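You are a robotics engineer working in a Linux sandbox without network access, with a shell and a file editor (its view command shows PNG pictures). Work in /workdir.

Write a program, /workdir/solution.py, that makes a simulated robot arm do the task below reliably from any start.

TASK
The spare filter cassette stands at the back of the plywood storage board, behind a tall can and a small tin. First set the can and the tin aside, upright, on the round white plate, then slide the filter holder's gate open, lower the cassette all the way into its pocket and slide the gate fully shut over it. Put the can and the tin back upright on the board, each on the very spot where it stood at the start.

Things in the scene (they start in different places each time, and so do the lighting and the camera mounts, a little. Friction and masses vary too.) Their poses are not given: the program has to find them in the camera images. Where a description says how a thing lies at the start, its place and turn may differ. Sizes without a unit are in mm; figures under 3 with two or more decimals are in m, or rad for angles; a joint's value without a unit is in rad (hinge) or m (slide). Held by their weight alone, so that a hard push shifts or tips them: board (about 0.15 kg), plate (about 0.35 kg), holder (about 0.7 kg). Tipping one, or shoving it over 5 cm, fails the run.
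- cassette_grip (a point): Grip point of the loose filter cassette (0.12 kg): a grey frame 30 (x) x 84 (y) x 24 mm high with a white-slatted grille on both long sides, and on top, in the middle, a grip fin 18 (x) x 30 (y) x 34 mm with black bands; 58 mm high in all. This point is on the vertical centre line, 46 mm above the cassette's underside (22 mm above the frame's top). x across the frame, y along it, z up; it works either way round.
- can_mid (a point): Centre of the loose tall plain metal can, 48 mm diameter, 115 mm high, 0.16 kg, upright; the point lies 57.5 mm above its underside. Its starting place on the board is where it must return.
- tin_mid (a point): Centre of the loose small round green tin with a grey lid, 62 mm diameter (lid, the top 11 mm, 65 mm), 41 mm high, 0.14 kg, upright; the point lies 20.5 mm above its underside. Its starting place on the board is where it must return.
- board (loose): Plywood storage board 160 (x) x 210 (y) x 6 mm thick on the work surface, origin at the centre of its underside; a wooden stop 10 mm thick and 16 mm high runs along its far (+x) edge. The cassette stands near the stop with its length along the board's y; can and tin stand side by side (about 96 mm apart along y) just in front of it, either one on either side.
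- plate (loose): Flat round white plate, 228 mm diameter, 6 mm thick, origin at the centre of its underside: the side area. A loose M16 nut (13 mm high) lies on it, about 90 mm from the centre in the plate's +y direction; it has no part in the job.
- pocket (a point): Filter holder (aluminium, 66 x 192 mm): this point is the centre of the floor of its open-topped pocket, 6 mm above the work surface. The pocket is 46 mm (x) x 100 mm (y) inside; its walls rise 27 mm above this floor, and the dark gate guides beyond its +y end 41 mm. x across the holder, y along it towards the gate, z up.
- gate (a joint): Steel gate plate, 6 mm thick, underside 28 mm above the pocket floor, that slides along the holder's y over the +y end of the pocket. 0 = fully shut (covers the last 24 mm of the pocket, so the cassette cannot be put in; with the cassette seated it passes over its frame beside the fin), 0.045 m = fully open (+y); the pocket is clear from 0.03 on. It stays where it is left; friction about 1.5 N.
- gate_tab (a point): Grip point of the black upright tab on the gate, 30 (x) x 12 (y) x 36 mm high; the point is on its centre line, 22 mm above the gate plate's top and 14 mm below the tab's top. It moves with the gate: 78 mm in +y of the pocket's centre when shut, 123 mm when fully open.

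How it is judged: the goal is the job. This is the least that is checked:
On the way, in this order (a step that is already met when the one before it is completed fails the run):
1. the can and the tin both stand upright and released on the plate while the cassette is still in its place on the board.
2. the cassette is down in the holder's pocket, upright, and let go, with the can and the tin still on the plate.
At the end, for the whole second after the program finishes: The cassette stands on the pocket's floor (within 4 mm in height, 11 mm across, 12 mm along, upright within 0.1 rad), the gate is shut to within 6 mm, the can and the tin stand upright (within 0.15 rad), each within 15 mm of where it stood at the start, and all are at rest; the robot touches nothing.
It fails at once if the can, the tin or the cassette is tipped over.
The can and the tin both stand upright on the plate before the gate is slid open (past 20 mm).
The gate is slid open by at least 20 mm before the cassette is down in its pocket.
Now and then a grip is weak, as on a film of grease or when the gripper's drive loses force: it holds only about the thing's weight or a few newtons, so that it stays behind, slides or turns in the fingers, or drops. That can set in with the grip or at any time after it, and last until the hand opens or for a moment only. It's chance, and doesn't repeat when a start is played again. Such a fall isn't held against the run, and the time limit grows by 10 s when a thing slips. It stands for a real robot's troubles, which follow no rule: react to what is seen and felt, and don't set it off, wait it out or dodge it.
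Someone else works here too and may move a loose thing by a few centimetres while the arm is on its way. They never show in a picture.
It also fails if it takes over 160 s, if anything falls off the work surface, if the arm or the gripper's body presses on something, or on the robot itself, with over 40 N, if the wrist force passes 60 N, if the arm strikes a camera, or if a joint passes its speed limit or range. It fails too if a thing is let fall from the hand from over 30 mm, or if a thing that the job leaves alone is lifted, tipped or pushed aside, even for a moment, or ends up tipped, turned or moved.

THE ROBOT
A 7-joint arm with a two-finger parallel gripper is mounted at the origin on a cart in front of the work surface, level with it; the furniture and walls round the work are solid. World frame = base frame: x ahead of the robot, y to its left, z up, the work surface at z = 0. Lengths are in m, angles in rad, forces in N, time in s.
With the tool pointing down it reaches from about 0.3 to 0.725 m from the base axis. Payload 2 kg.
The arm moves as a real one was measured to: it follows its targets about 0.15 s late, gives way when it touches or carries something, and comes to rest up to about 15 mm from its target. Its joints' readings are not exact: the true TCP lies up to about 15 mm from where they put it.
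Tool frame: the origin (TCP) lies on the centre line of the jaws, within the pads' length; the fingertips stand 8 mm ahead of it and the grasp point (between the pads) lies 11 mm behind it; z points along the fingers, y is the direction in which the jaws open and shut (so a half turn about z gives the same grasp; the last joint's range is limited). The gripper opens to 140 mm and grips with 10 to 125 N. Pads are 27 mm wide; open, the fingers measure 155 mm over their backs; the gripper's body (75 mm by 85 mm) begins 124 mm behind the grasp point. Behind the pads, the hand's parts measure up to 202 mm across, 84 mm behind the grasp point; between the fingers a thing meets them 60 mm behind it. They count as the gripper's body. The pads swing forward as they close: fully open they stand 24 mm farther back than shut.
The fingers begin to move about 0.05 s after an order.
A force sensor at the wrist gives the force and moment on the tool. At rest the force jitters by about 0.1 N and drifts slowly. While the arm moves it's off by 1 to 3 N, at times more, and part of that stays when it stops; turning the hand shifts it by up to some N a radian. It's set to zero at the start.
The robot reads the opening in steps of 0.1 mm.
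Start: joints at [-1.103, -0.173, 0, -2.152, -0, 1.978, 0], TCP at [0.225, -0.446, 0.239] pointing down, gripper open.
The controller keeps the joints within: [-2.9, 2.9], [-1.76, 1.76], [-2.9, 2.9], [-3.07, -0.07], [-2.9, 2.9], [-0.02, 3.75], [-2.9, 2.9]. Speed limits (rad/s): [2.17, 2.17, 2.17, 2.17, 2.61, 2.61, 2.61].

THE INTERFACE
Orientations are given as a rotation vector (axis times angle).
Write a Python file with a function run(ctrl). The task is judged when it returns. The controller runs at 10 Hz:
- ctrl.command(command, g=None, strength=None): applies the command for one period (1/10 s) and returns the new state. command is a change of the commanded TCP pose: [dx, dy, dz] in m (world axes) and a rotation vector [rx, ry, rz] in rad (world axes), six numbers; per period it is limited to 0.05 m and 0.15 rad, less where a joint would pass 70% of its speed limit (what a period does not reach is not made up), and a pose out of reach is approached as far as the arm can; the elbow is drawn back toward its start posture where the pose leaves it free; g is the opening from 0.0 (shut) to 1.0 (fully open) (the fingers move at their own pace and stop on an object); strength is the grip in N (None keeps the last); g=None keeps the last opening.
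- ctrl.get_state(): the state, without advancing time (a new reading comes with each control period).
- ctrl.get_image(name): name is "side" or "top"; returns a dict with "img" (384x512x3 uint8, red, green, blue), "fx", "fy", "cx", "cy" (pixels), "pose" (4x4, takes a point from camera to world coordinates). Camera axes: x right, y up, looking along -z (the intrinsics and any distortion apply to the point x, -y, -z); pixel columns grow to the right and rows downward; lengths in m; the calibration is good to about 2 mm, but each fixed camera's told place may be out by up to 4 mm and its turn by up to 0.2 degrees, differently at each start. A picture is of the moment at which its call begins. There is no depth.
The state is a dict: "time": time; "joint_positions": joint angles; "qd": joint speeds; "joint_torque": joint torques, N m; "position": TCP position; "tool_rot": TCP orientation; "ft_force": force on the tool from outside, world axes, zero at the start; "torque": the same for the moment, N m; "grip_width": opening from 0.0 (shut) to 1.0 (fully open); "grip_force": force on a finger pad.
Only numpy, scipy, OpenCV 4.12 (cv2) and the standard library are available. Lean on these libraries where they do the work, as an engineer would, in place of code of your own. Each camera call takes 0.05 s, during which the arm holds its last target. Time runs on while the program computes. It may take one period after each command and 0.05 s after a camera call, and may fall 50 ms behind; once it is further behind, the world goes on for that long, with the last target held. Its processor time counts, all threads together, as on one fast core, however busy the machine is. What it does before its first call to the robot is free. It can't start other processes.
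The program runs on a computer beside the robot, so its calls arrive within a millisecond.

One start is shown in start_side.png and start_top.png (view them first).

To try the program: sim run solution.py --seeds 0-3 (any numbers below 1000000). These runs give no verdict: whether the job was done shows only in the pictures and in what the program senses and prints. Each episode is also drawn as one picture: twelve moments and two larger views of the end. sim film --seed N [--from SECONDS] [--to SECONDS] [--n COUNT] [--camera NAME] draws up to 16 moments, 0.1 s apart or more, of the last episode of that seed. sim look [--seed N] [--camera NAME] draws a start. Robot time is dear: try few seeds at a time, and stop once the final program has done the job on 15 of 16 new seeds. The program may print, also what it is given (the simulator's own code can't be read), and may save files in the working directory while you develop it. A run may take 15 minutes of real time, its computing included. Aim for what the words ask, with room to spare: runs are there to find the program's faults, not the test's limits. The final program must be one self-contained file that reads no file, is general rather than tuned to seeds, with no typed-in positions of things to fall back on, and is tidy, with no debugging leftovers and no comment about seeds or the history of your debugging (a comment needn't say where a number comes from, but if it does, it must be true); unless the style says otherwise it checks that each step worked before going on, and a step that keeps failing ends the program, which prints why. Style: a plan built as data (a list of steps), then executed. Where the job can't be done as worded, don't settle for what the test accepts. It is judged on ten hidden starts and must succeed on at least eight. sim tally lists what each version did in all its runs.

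View /workdir/start_side.png

View /workdir/start_top.png

```bash
cd /workdir; ls -la; sim --help; sim run --help; sim look --help; sim film --help; nproc; python3 -c "import scipy,cv2,numpy;print(scipy.__version__,cv2.__version__,numpy.__version__)"
```

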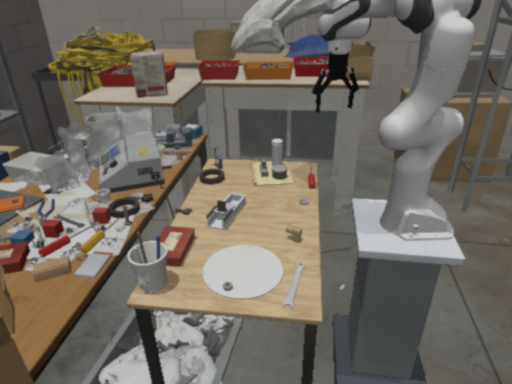

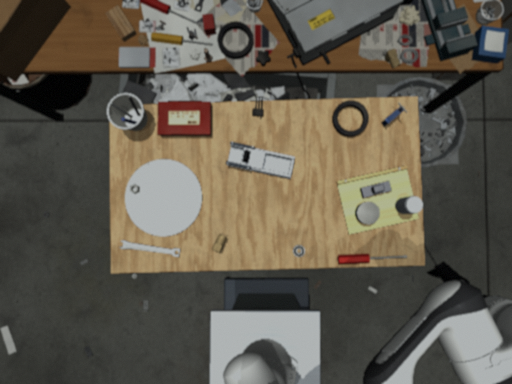

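```text
total 524
drwxr-xr-x  3 agent agent   4096 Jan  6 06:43 .
drwxr-xr-x 23 root  root    4096 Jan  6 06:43 ..
drwxr-xr-x  2 agent agent   4096 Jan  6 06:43 pics
-rw-r--r--  1 agent agent 249981 Jan  1  1970 start_side.png
-rw-r--r--  1 agent agent 268541 Jan  1  1970 start_top.png
usage: sim [-h] {run,look,film,tally} ...

positional arguments:
  {run,look,film,tally}

options:
  -h, --help            show this help message and exit
usage: sim run [-h] [--seeds SEEDS] [--film] program

positional arguments:
  program

options:
  -h, --help     show this help message and exit
  --seeds SEEDS
  --film
usage: sim look [-h] [--seed SEED] [--camera CAMERA]

options:
  -h, --help       show this help message and exit
  --seed SEED
  --camera CAMERA
usage: sim film [-h] [--seed SEED] [--from START] [--to STOP] [--n N]
                [--camera CAMERA]

options:
  -h, --help       show this help message and exit
  --seed SEED
  --from START
  --to STOP
  --n N
  --camera CAMERA
4
1.16.1 4.12.0 2.3.5
```

```bash
cd /workdir; mkdir -p dev data; cat > dev/grab.py <<'E'
import numpy as np, pickle, time, os, glob
def run(ctrl):
    d={}
    for n in ("top","side"):
        d[n]=[ctrl.get_image(n) for _ in range(3)]
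    d["state"]=ctrl.get_state()
    import hashlib
    name=hashlib.md5(np.asarray(d["top"][0]["pose"]).tobytes()).hexdigest()[:6]
    pickle.dump(d,open(f"data/start_{name}.pkl","wb"))
    print(name)
    for n in ("top","side"):
        print({k:(np.round(v,4).tolist()) for k,v in d[n][0].items() if k!="img"})
    print(d["state"])
E
time sim run dev/grab.py --seeds 0-1; sim look --seed 2; ls pics data; sim tally
```

```text
seed 0: ran (1.6 s)
  peaks (forces smoothed over 0.04 s; joint_speed as a share of its limit): {'wrist_N': 0.1, 'joint_speed': 0.0}
  printed:
    f816fe
    {'fx': 480.1, 'fy': 480.1, 'cx': 263.3738, 'cy': 194.036, 'pose': [[0.0041, 0.9972, -0.0741, 0.417], [-1.0, 0.0042, 0.0014, 0.0155], [0.0018, 0.0741, 0.9973, 1.3789], [0.0, 0.0, 0.0, 1.0]]}
    {'fx': 383.9549, 'fy': 383.9549, 'cx': 248.6557, 'cy': 189.4742, 'pose': [[-0.986, 0.0666, -0.1531, 0.2917], [-0.1664, -0.4661, 0.8689, 1.1456], [-0.0135, 0.8822, 0.4706, 0.6985], [0.0, 0.0, 0.0, 1.0]]}
    {'time': 0.3, 'joint_positions': array([-1.10299480e+00, -1.74223679e-01, -5.41764296e-07, -2.15341408e+00,
           -8.26017635e-07,  1.97840532e+00, -3.31188984e-06]), 'qd': array([-7.74853799e-04,  1.37738962e-03, -7.29370855e-04, -7.68760667e-04,
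           -3.25364509e-04,  3.28660551e-04, -2.72874039e-05]), 'joint_torque': array([-2.25088375e-03, -2.54966563e+01, -2.02667581e-01,  2.40908530e+01,
            6.57452765e-01,  2.60364703e+00,  2.93518366e-02]), 'position': array([ 0.22518649, -0.44573554,  0.23879704]), 'tool_rot': array([-2.67547546e+00,  1.64585950e+00,  1.05076768e-03]), 'ft_force': array([-0.14993657,  0.00803917, -0.02437726]), 'torque': array([-0.00652   ,  0.00471072, -0.01728967]), 'grip_force': 0.0, 'grip_width': 0.9995999999999998}
seed 1: ran (1.6 s)
  peaks (forces smoothed over 0.04 s; joint_speed as a share of its limit): {'wrist_N': 0.1, 'joint_speed': 0.0}
  printed:
    45e1fb
    {'fx': 480.1, 'fy': 480.1, 'cx': 263.3738, 'cy': 194.036, 'pose': [[-0.0194, 0.9986, -0.0493, 0.4192], [-0.9998, -0.019, 0.0079, 0.0041], [0.0069, 0.0495, 0.9988, 1.376], [0.0, 0.0, 0.0, 1.0]]}
    {'fx': 383.9549, 'fy': 383.9549, 'cx': 248.6557, 'cy': 189.4742, 'pose': [[-0.9885, 0.0668, -0.1354, 0.3092], [-0.1508, -0.483, 0.8625, 1.1508], [-0.0078, 0.8731, 0.4875, 0.7215], [0.0, 0.0, 0.0, 1.0]]}
    {'time': 0.3, 'joint_positions': array([-1.10300313e+00, -1.74231525e-01,  1.03935857e-05, -2.15339507e+00,
            6.03929864e-06,  1.97840917e+00,  3.10840802e-06]), 'qd': array([-7.71422018e-04, -1.59108338e-04, -1.05343116e-03, -2.00322258e-04,
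           -7.54574215e-05,  1.31264254e-03, -7.40676490e-04]), 'joint_torque': array([ 6.23921602e-03, -2.54931617e+01, -2.03266155e-01,  2.40908225e+01,
            6.51910015e-01,  2.59191292e+00,  3.75472759e-02]), 'position': array([ 0.22519366, -0.44574316,  0.23881028]), 'tool_rot': array([-2.67548046e+00,  1.64587493e+00,  1.00608879e-03]), 'ft_force': array([-0.18456139, -0.10911447,  0.05745449]), 'torque': array([-0.00302527, -0.00627117,  0.00411402]), 'grip_force': 0.0, 'grip_width': 0.9995999999999998}
2 run
picture: /workdir/pics/look_1.png
data:
start_45e1fb.pkl
start_f816fe.pkl

pics:
look_1.png
version 1, dev/grab.py: 2 runs, on seeds 0-1; peak wrist force 0 N, highest fall 0 mm, largest shift of a thing to be left alone 0 mm
The program as it stands hasn't run.

real	0m23.311s
user	0m0.042s
sys	0m0.004s
```

View /workdir/pics/look_1.png

```bash
cd /workdir; cat > dev/zoom.py <<'E'
import pickle,cv2,glob,numpy as np,sys
d=pickle.load(open(sys.argv[1],'rb'))
t=np.mean([i['img'] for i in d['top']],0).astype(np.uint8)[:,:,::-1]
s=np.mean([i['img'] for i in d['side']],0).astype(np.uint8)[:,:,::-1]
print(np.std(d['top'][0]['img'].astype(float)-d['top'][1]['img'])/1.414)
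cv2.imwrite('pics/zt.png',cv2.resize(t[80:290,90:450],None,fx=4,fy=4,interpolation=cv2.INTER_CUBIC))
cv2.imwrite('pics/zs.png',cv2.resize(s[120:330,120:340],None,fx=6,fy=6,interpolation=cv2.INTER_CUBIC))
print(d['top'][0].keys())
E
python3 dev/zoom.py data/start_45e1fb.pkl
```

View /workdir/pics/zt.png

View /workdir/pics/zs.png

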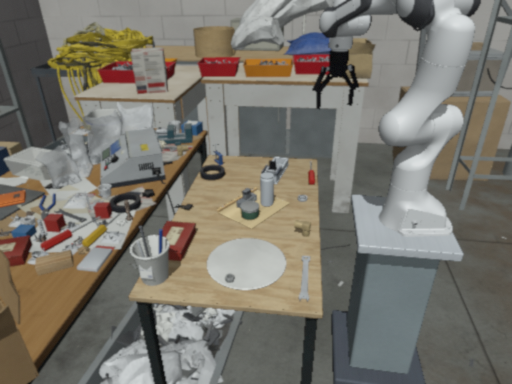

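```text
1.0169944138293225
dict_keys(['img', 'fx', 'fy', 'cx', 'cy', 'pose'])
```

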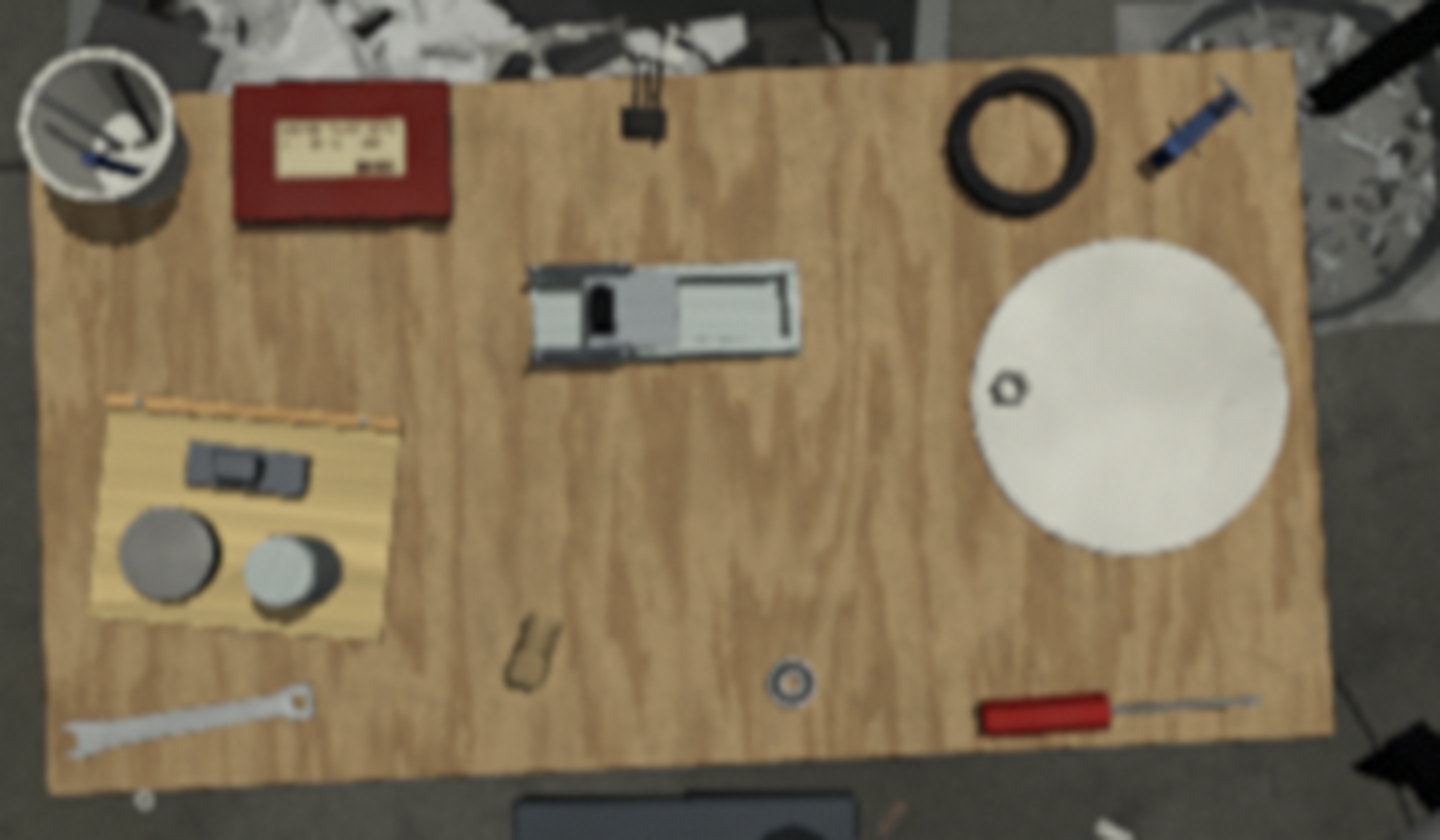

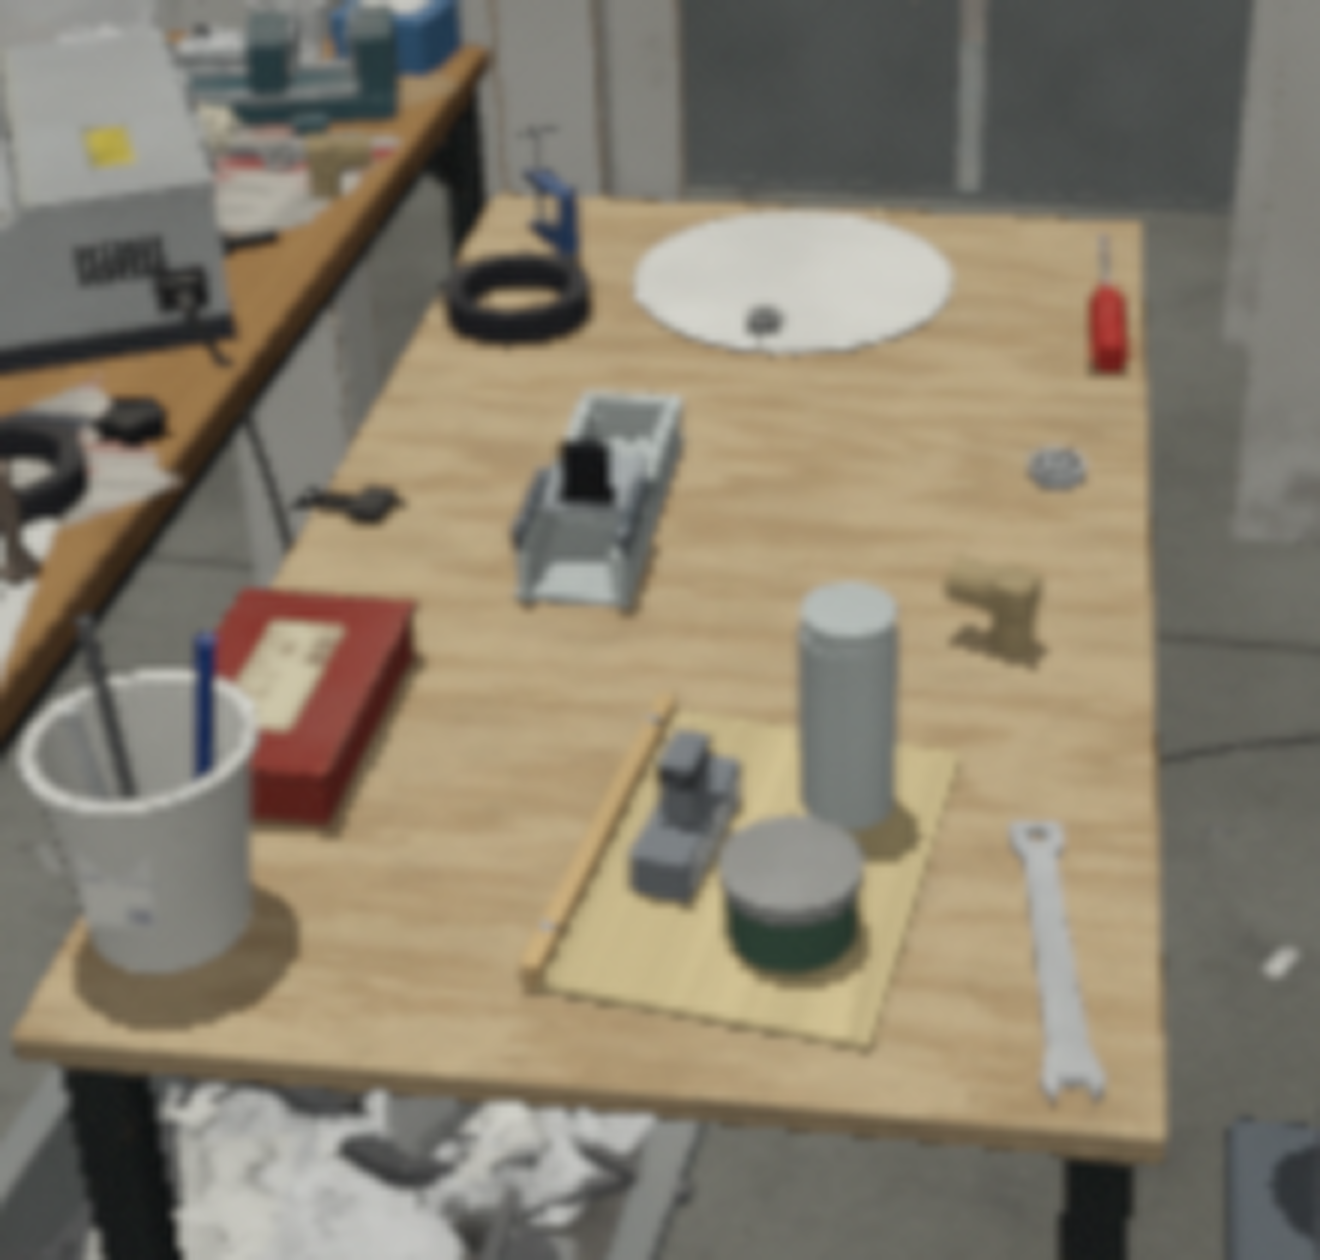

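```bash
cd /workdir; cat > dev/grab.py <<'E'
import numpy as np, pickle, glob
def run(ctrl):
    d={}
    for n in ("top","side"):
        d[n]=[ctrl.get_image(n) for _ in range(2)]
    d["state"]=ctrl.get_state()
    import hashlib
    name=hashlib.md5(np.asarray(d["top"][0]["pose"]).tobytes()).hexdigest()[:6]
    pickle.dump(d,open(f"data/start_{name}.pkl","wb"))
    print(name)
E
time sim run dev/grab.py --seeds 2-15 | grep -v -e peaks -e printed | paste - - | tee dev/seeds.txt
cat > dev/mont.py <<'E'
import pickle,cv2,glob,numpy as np,sys
fs=sorted(glob.glob('data/start_*.pkl'))
T=[];S=[]
for f in fs:
    d=pickle.load(open(f,'rb'))
    t=d['top'][0]['img'][70:300,85:445,::-1].copy(); s=d['side'][0]['img'][120:340,110:350,::-1].copy()
    cv2.putText(t,f[11:17],(5,220),0,.5,(0,255,255),1)
    T.append(cv2.resize(t,None,fx=1.4,fy=1.4));S.append(cv2.resize(s,None,fx=1.8,fy=1.8))
cv2.imwrite('pics/mt.png',np.vstack([np.hstack(T[i:i+4]) for i in range(0,16,4)]))
cv2.imwrite('pics/ms.png',np.vstack([np.hstack(S[i:i+4]) for i in range(0,16,4)]))
E
python3 dev/mont.py
```

View /workdir/pics/mt.png

View /workdir/pics/ms.png

```text
seed 2: ran (1.5 s)	    ffe44b
seed 3: ran (1.5 s)	    beed2e
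seed 4: ran (1.5 s)	    e8fa86
seed 5: ran (1.5 s)	    3d4ee8
seed 6: ran (1.5 s)	    4a7d31
seed 7: ran (1.5 s)	    5c8368
seed 8: ran (1.5 s)	    90043f
seed 9: ran (1.5 s)	    d6fdb2
seed 10: ran (1.5 s)	    e06492
seed 11: ran (1.5 s)	    122836
seed 12: ran (1.5 s)	    b26cec
seed 13: ran (1.5 s)	    3a3775
seed 14: ran (1.5 s)	    95ddfc
seed 15: ran (1.5 s)	    16d799
14 run	

real	1m18.099s
user	0m0.083s
sys	0m0.187s
```

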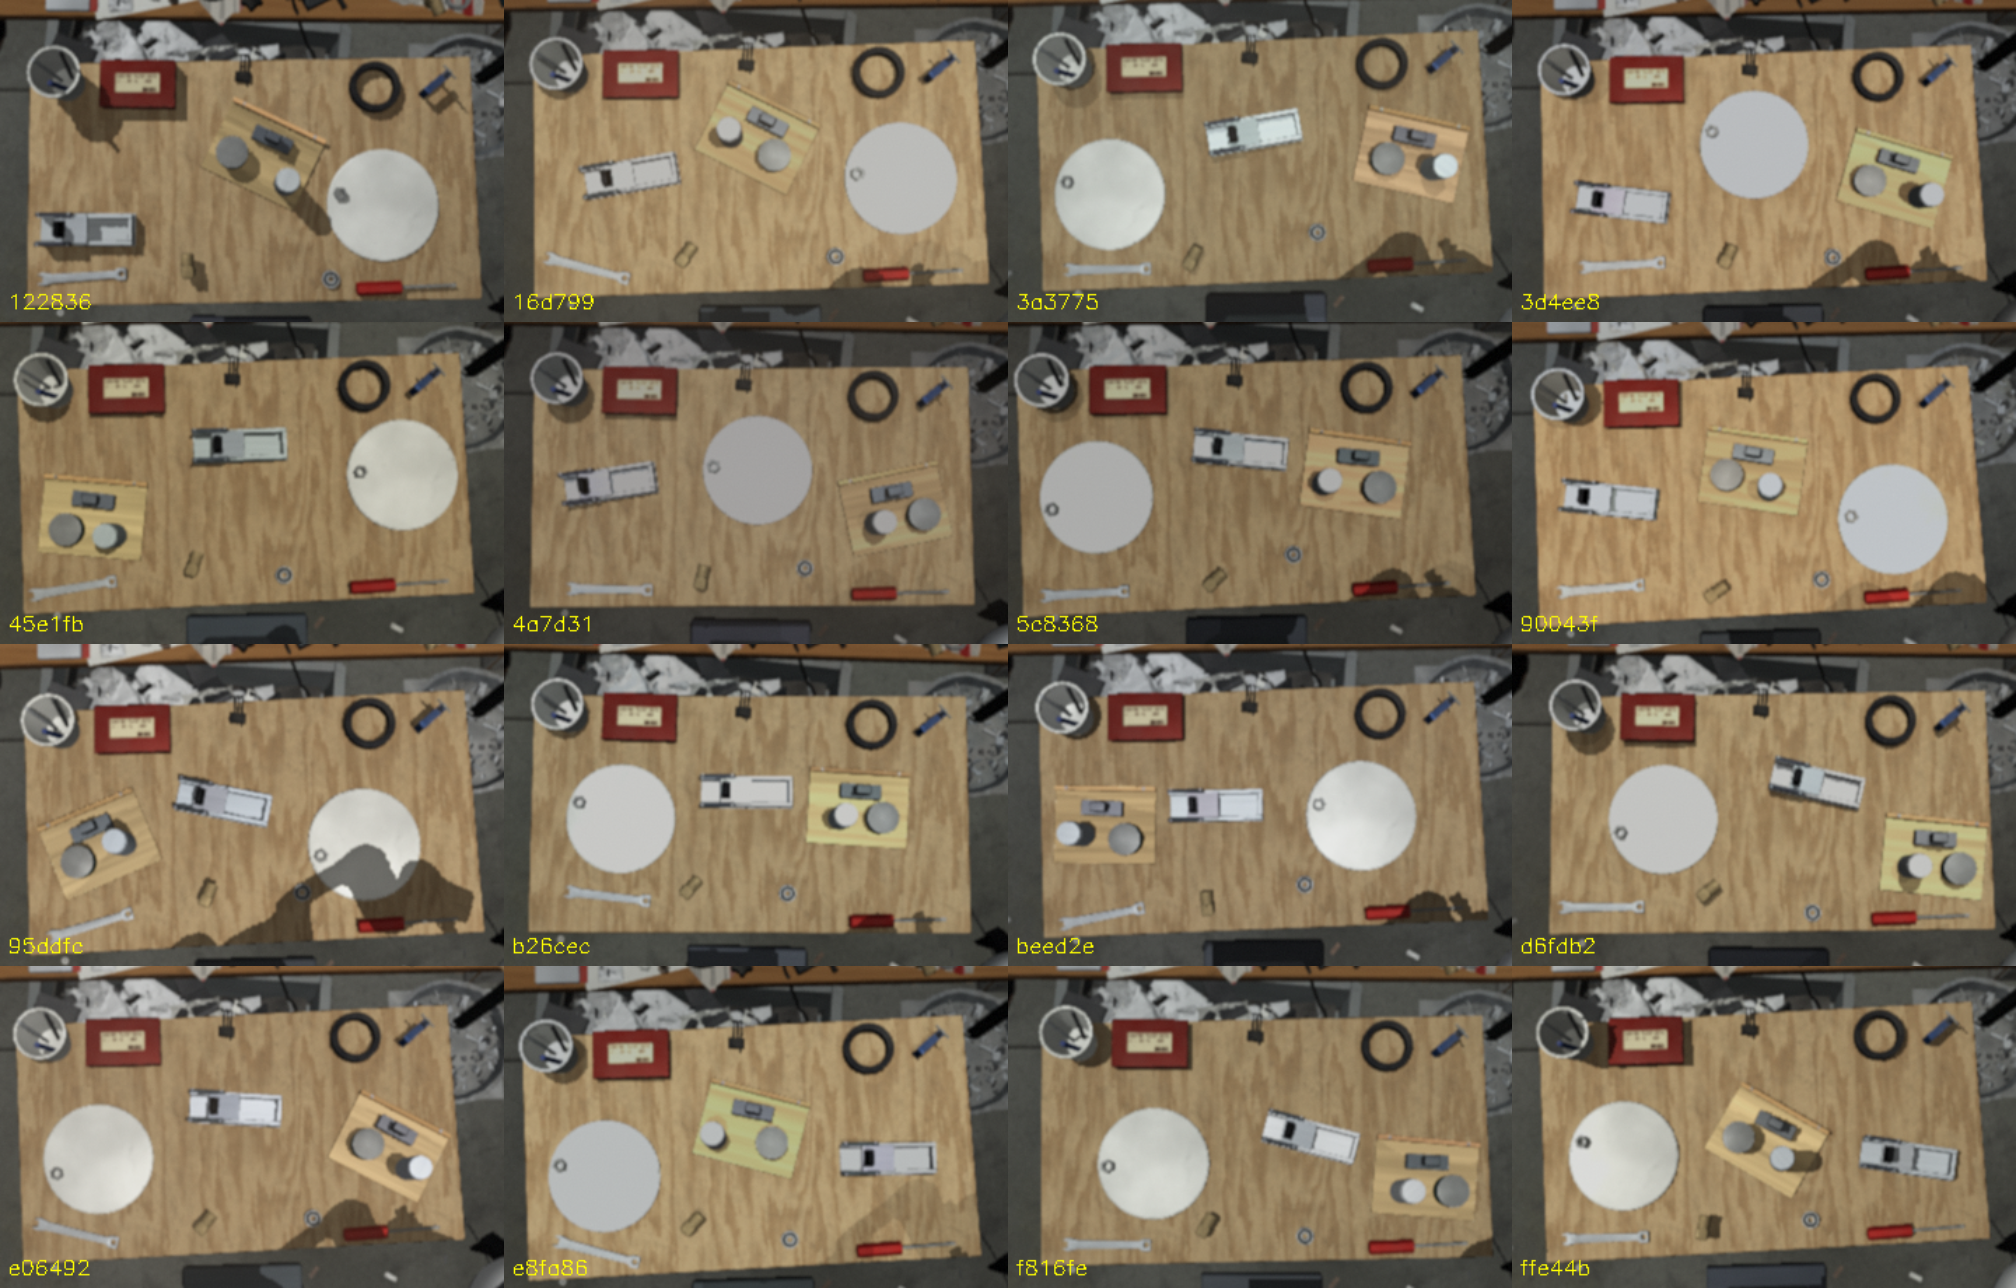

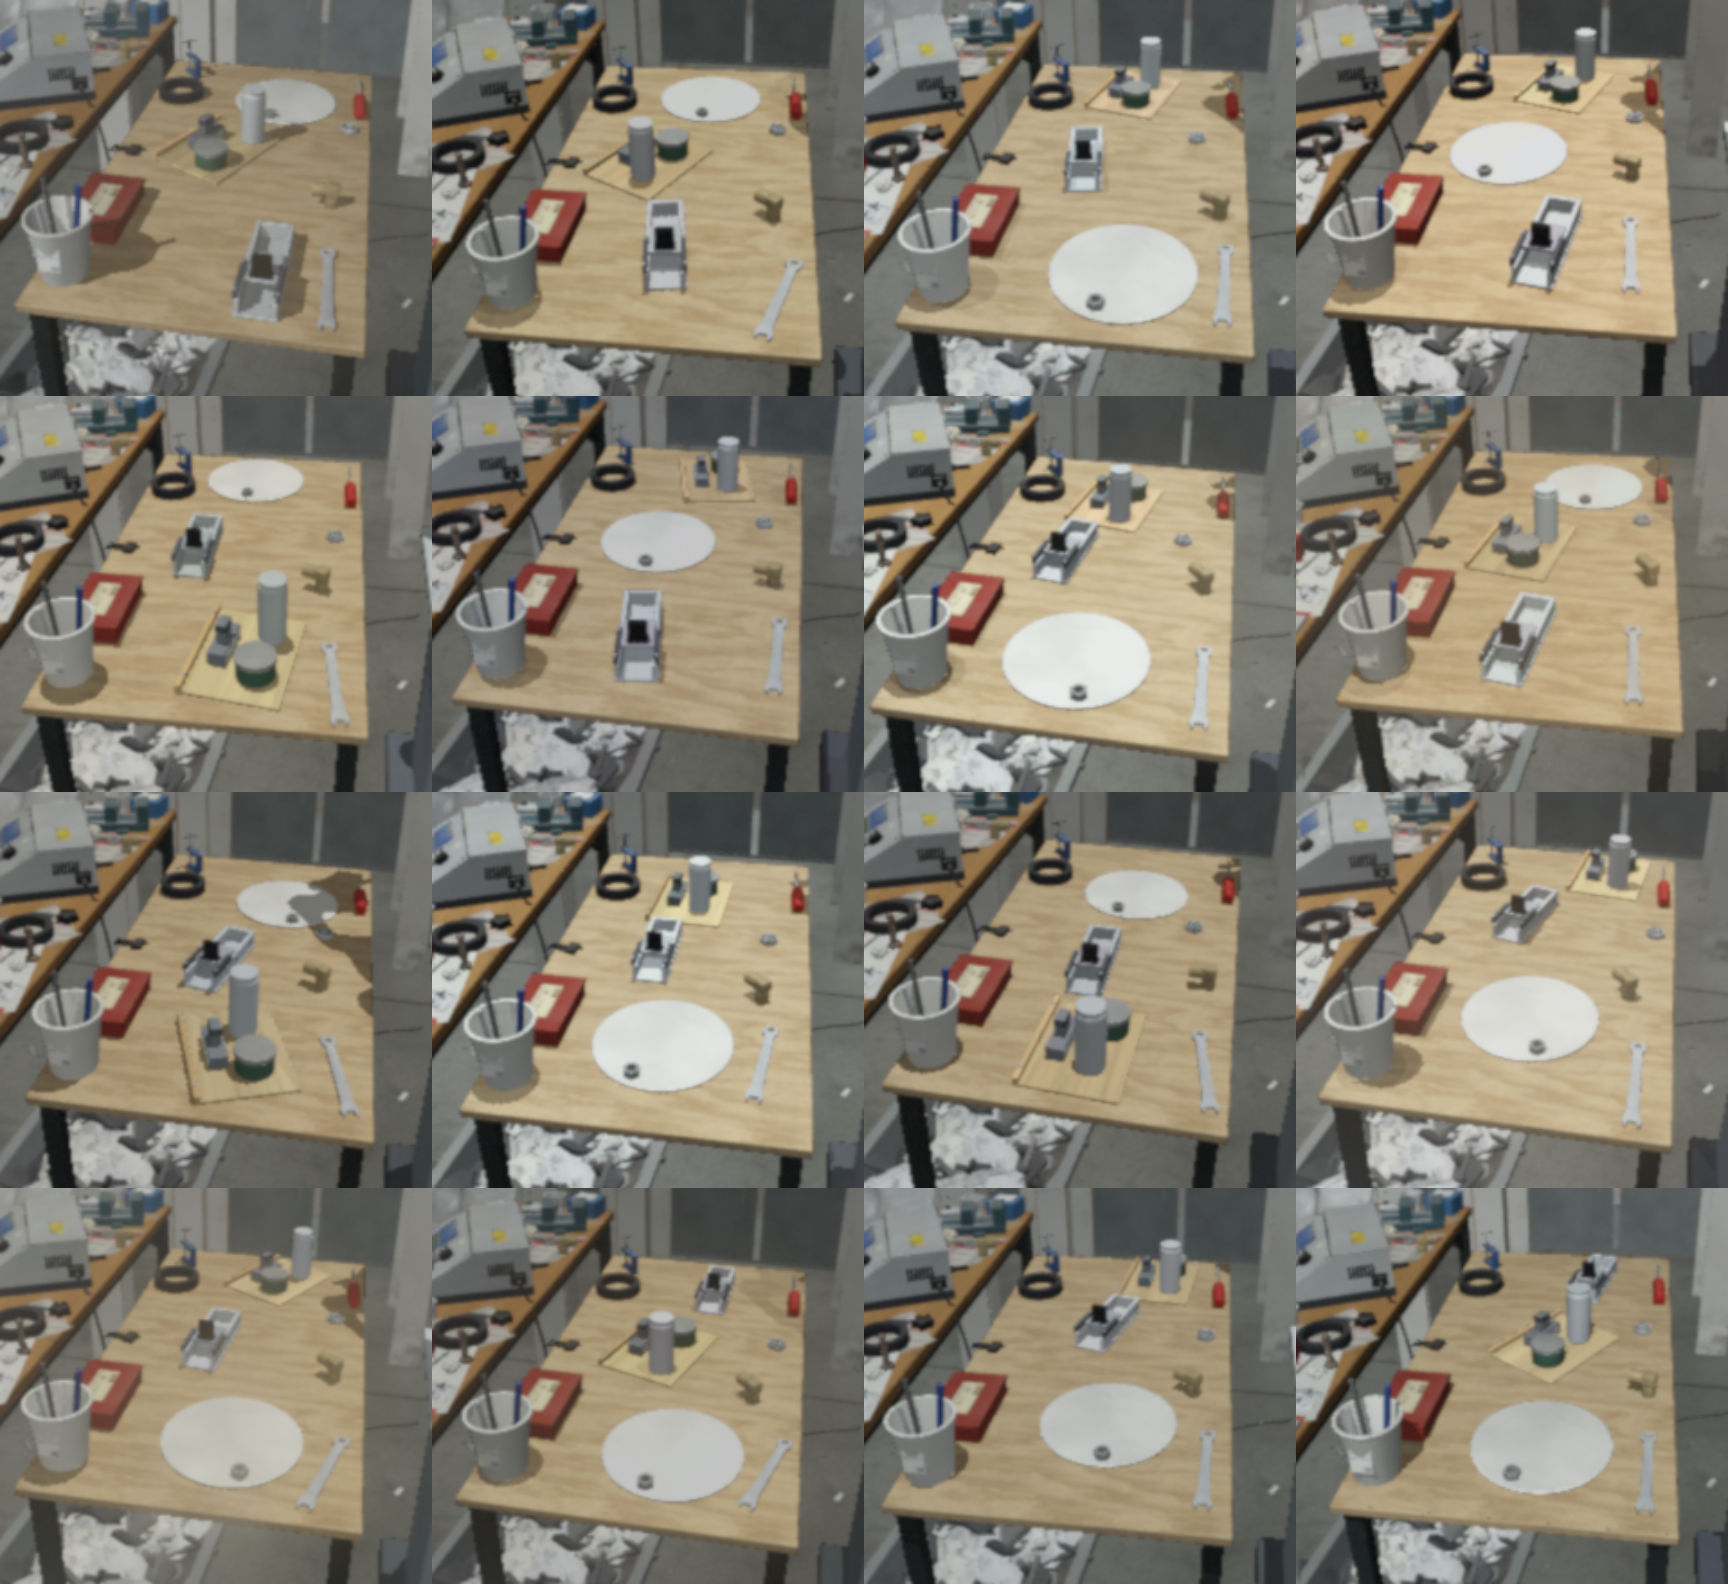

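```bash
cd /workdir; cat > dev/probe.py <<'E'
import numpy as np, pickle, hashlib
from scipy.spatial.transform import Rotation as R
def down(yaw): return R.from_euler('z',yaw)*R.from_euler('x',np.pi)
def run(ctrl):
    log=[];shots=[]
    s=ctrl.get_state()
    cmd=[s['position'].copy(),R.from_rotvec(s['tool_rot'])]
    def step(p,r,g=None):
        s=ctrl.command(np.r_[p-cmd[0],(r*cmd[1].inv()).as_rotvec()],g=g)
        cmd[0],cmd[1]=p.copy(),r
        log.append(dict(s,cp=p.copy(),cr=r.as_rotvec()));return s
    def shot():
        shots.append(dict(top=ctrl.get_image('top'),side=ctrl.get_image('side'),state=ctrl.get_state()))
    def move(p,yaw,g,v=0.25):
        p=np.array(p,float);p0,r0=cmd[0].copy(),cmd[1];rv=(down(yaw)*r0.inv()).as_rotvec()
        n=int(max(np.linalg.norm(p-p0)/v,np.linalg.norm(rv)/0.9,0.4)*15)+1
        for i in range(1,n+1):
            t=i/n;t=t*t*(3-2*t)
            step(p0+(p-p0)*t,R.from_rotvec(rv*t)*r0,g)
        for i in range(8): s=step(cmd[0],cmd[1],g)
        print(p,yaw,g,np.round((s['position']-p)*1e3,1),np.round((R.from_rotvec(s['tool_rot'])*cmd[1].inv()).as_rotvec(),3),np.round(s['ft_force'],2),s['grip_width'])
        shot()
    shot()
    h=-np.pi/2
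    for p,yaw,g in [((.42,-.3,.2),0,1),((.42,-.3,.06),0,.65),((.42,-.3,.06),-.8,.65),((.42,-.3,.06),h,.65),((.42,-.3,.06),h,.3),((.42,-.3,.06),h,0),((.42,-.3,.06),h,1),
        ((.55,0,.13),h,.65),((.55,0,.13),0,.65),((.42,0.,.07),0,.65),((.42,.1,.18),0,.65),((.42,.3,.18),0,.65),((.42,.3,.18),h,.65),((.42,.3,.18),h,.3),((.42,.3,.18),h,0),((.42,.3,.18),h,1),((.42,.3,.18),-.8,.65),((.58,.2,.18),0,.65),((.55,-.3,.15),0,.65),((.42,-.3,.06),0,.65)]:
        move(p,yaw,g)
    name=hashlib.md5(np.asarray(shots[0]["top"]["pose"]).tobytes()).hexdigest()[:6]
    pickle.dump(dict(log=log,shots=shots),open(f'data/probe_{name}.pkl','wb'))
E
time sim run dev/probe.py --seeds 1; ls data pics
```

```text
seed 1: ran (46.6 s, 0.2 s of it while the program computed)
  peaks (forces smoothed over 0.04 s; joint_speed as a share of its limit): {'wrist_N': 1.67, 'joint_speed': 0.44}
  printed:
    [ 0.42 -0.3   0.2 ] 0 1 [-6.9  1.9  0.5] [-0.004  0.013 -0.014] [ 0.07  0.91 -0.04] 0.9995999999999998
    [ 0.42 -0.3   0.06] 0 0.65 [-1.9  4.8 -1.5] [ 0.02   0.007 -0.013] [ 0.39  0.84 -0.26] 0.6498857142857142
    [ 0.42 -0.3   0.06] -0.8 0.65 [-3.3  3.  -1.6] [0.015 0.011 0.011] [0.09 0.46 0.02] 0.6498857142857142
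    [ 0.42 -0.3   0.06] -1.5707963267948966 0.65 [-3.6  2.5 -1.6] [0.012 0.013 0.012] [-0.47  0.29  0.17] 0.6498857142857142
    [ 0.42 -0.3   0.06] -1.5707963267948966 0.3 [-3.6  2.5 -1.7] [0.012 0.013 0.012] [-0.26  0.15  0.44] 0.30017142857142853
    [ 0.42 -0.3   0.06] -1.5707963267948966 0 [-3.6  2.5 -1.7] [0.012 0.013 0.012] [-0.21  0.36  0.24] 0.0
    [ 0.42 -0.3   0.06] -1.5707963267948966 1 [-3.6  2.5 -1.6] [0.012 0.013 0.011] [-0.13  0.35  0.22] 0.9995999999999998
    [0.55 0.   0.13] -1.5707963267948966 0.65 [ 0.2  1.9 -0.4] [ 0.012 -0.018  0.006] [-0.09  0.05  0.12] 0.6498857142857142
    [0.55 0.   0.13] 0 0.65 [ 0.7  1.  -0.3] [ 0.006 -0.018 -0.018] [ 0.3   0.71 -0.1 ] 0.6498857142857142
    [0.42 0.   0.07] 0 0.65 [-2.7 -3.  -2. ] [-0.01   0.024 -0.013] [0.36 0.86 0.25] 0.6498857142857142
    [0.42 0.1  0.18] 0 0.65 [ 5.  -3.7 -1.6] [-0.008 -0.019  0.013] [0.03 0.39 0.14] 0.6498857142857142
    [0.42 0.3  0.18] 0 0.65 [ 0.4  1.9 -0.9] [ 0.022 -0.01   0.007] [0.44 0.81 0.03] 0.6498857142857142
    [0.42 0.3  0.18] -1.5707963267948966 0.65 [-1.1  1.6 -0.7] [ 0.022 -0.006  0.007] [-0.06 -0.    0.2 ] 0.6498857142857142
    [0.42 0.3  0.18] -1.5707963267948966 0.3 [-1.2  1.7 -0.7] [ 0.022 -0.005  0.007] [-0.17  0.11  0.1 ] 0.30017142857142853
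    [0.42 0.3  0.18] -1.5707963267948966 0 [-1.3  1.7 -0.7] [ 0.023 -0.005  0.007] [-0.3   0.03  0.4 ] 0.0
    [0.42 0.3  0.18] -1.5707963267948966 1 [-1.3  1.8 -0.8] [ 0.023 -0.005  0.007] [-0.13  0.16  0.22] 0.9995999999999998
    [0.42 0.3  0.18] -0.8 0.65 [-1.1  1.4 -0.8] [ 0.018 -0.008 -0.02 ] [-0.06  0.14  0.32] 0.6498857142857142
    [0.58 0.2  0.18] 0 0.65 [ 1.9 -2.5 -0.8] [-0.005 -0.023 -0.014] [0.41 0.97 0.9 ] 0.6498857142857142
    [ 0.55 -0.3   0.15] 0 0.65 [-0.4 -0.5 -0.4] [-0.012 -0.01  -0.01 ] [-0.18  0.67  0.16] 0.6498857142857142
    [ 0.42 -0.3   0.06] 0 0.65 [ 0.7  3.  -2.9] [ 0.02   0.013 -0.017] [ 0.55  0.39 -0.07] 0.6498857142857142
seed 1 drawn, picture: /workdir/pics/film_17_1.png
1 run
data:
probe_45e1fb.pkl
start_122836.pkl
start_16d799.pkl
start_3a3775.pkl
start_3d4ee8.pkl
start_45e1fb.pkl
start_4a7d31.pkl
start_5c8368.pkl
start_90043f.pkl
start_95ddfc.pkl
start_b26cec.pkl
start_beed2e.pkl
start_d6fdb2.pkl
start_e06492.pkl
start_e8fa86.pkl
start_f816fe.pkl
start_ffe44b.pkl

pics:
film_17_1.png
look_1.png
ms.png
mt.png
zs.png
zt.png

real	1m50.741s
user	0m0.065s
sys	0m0.009s
```

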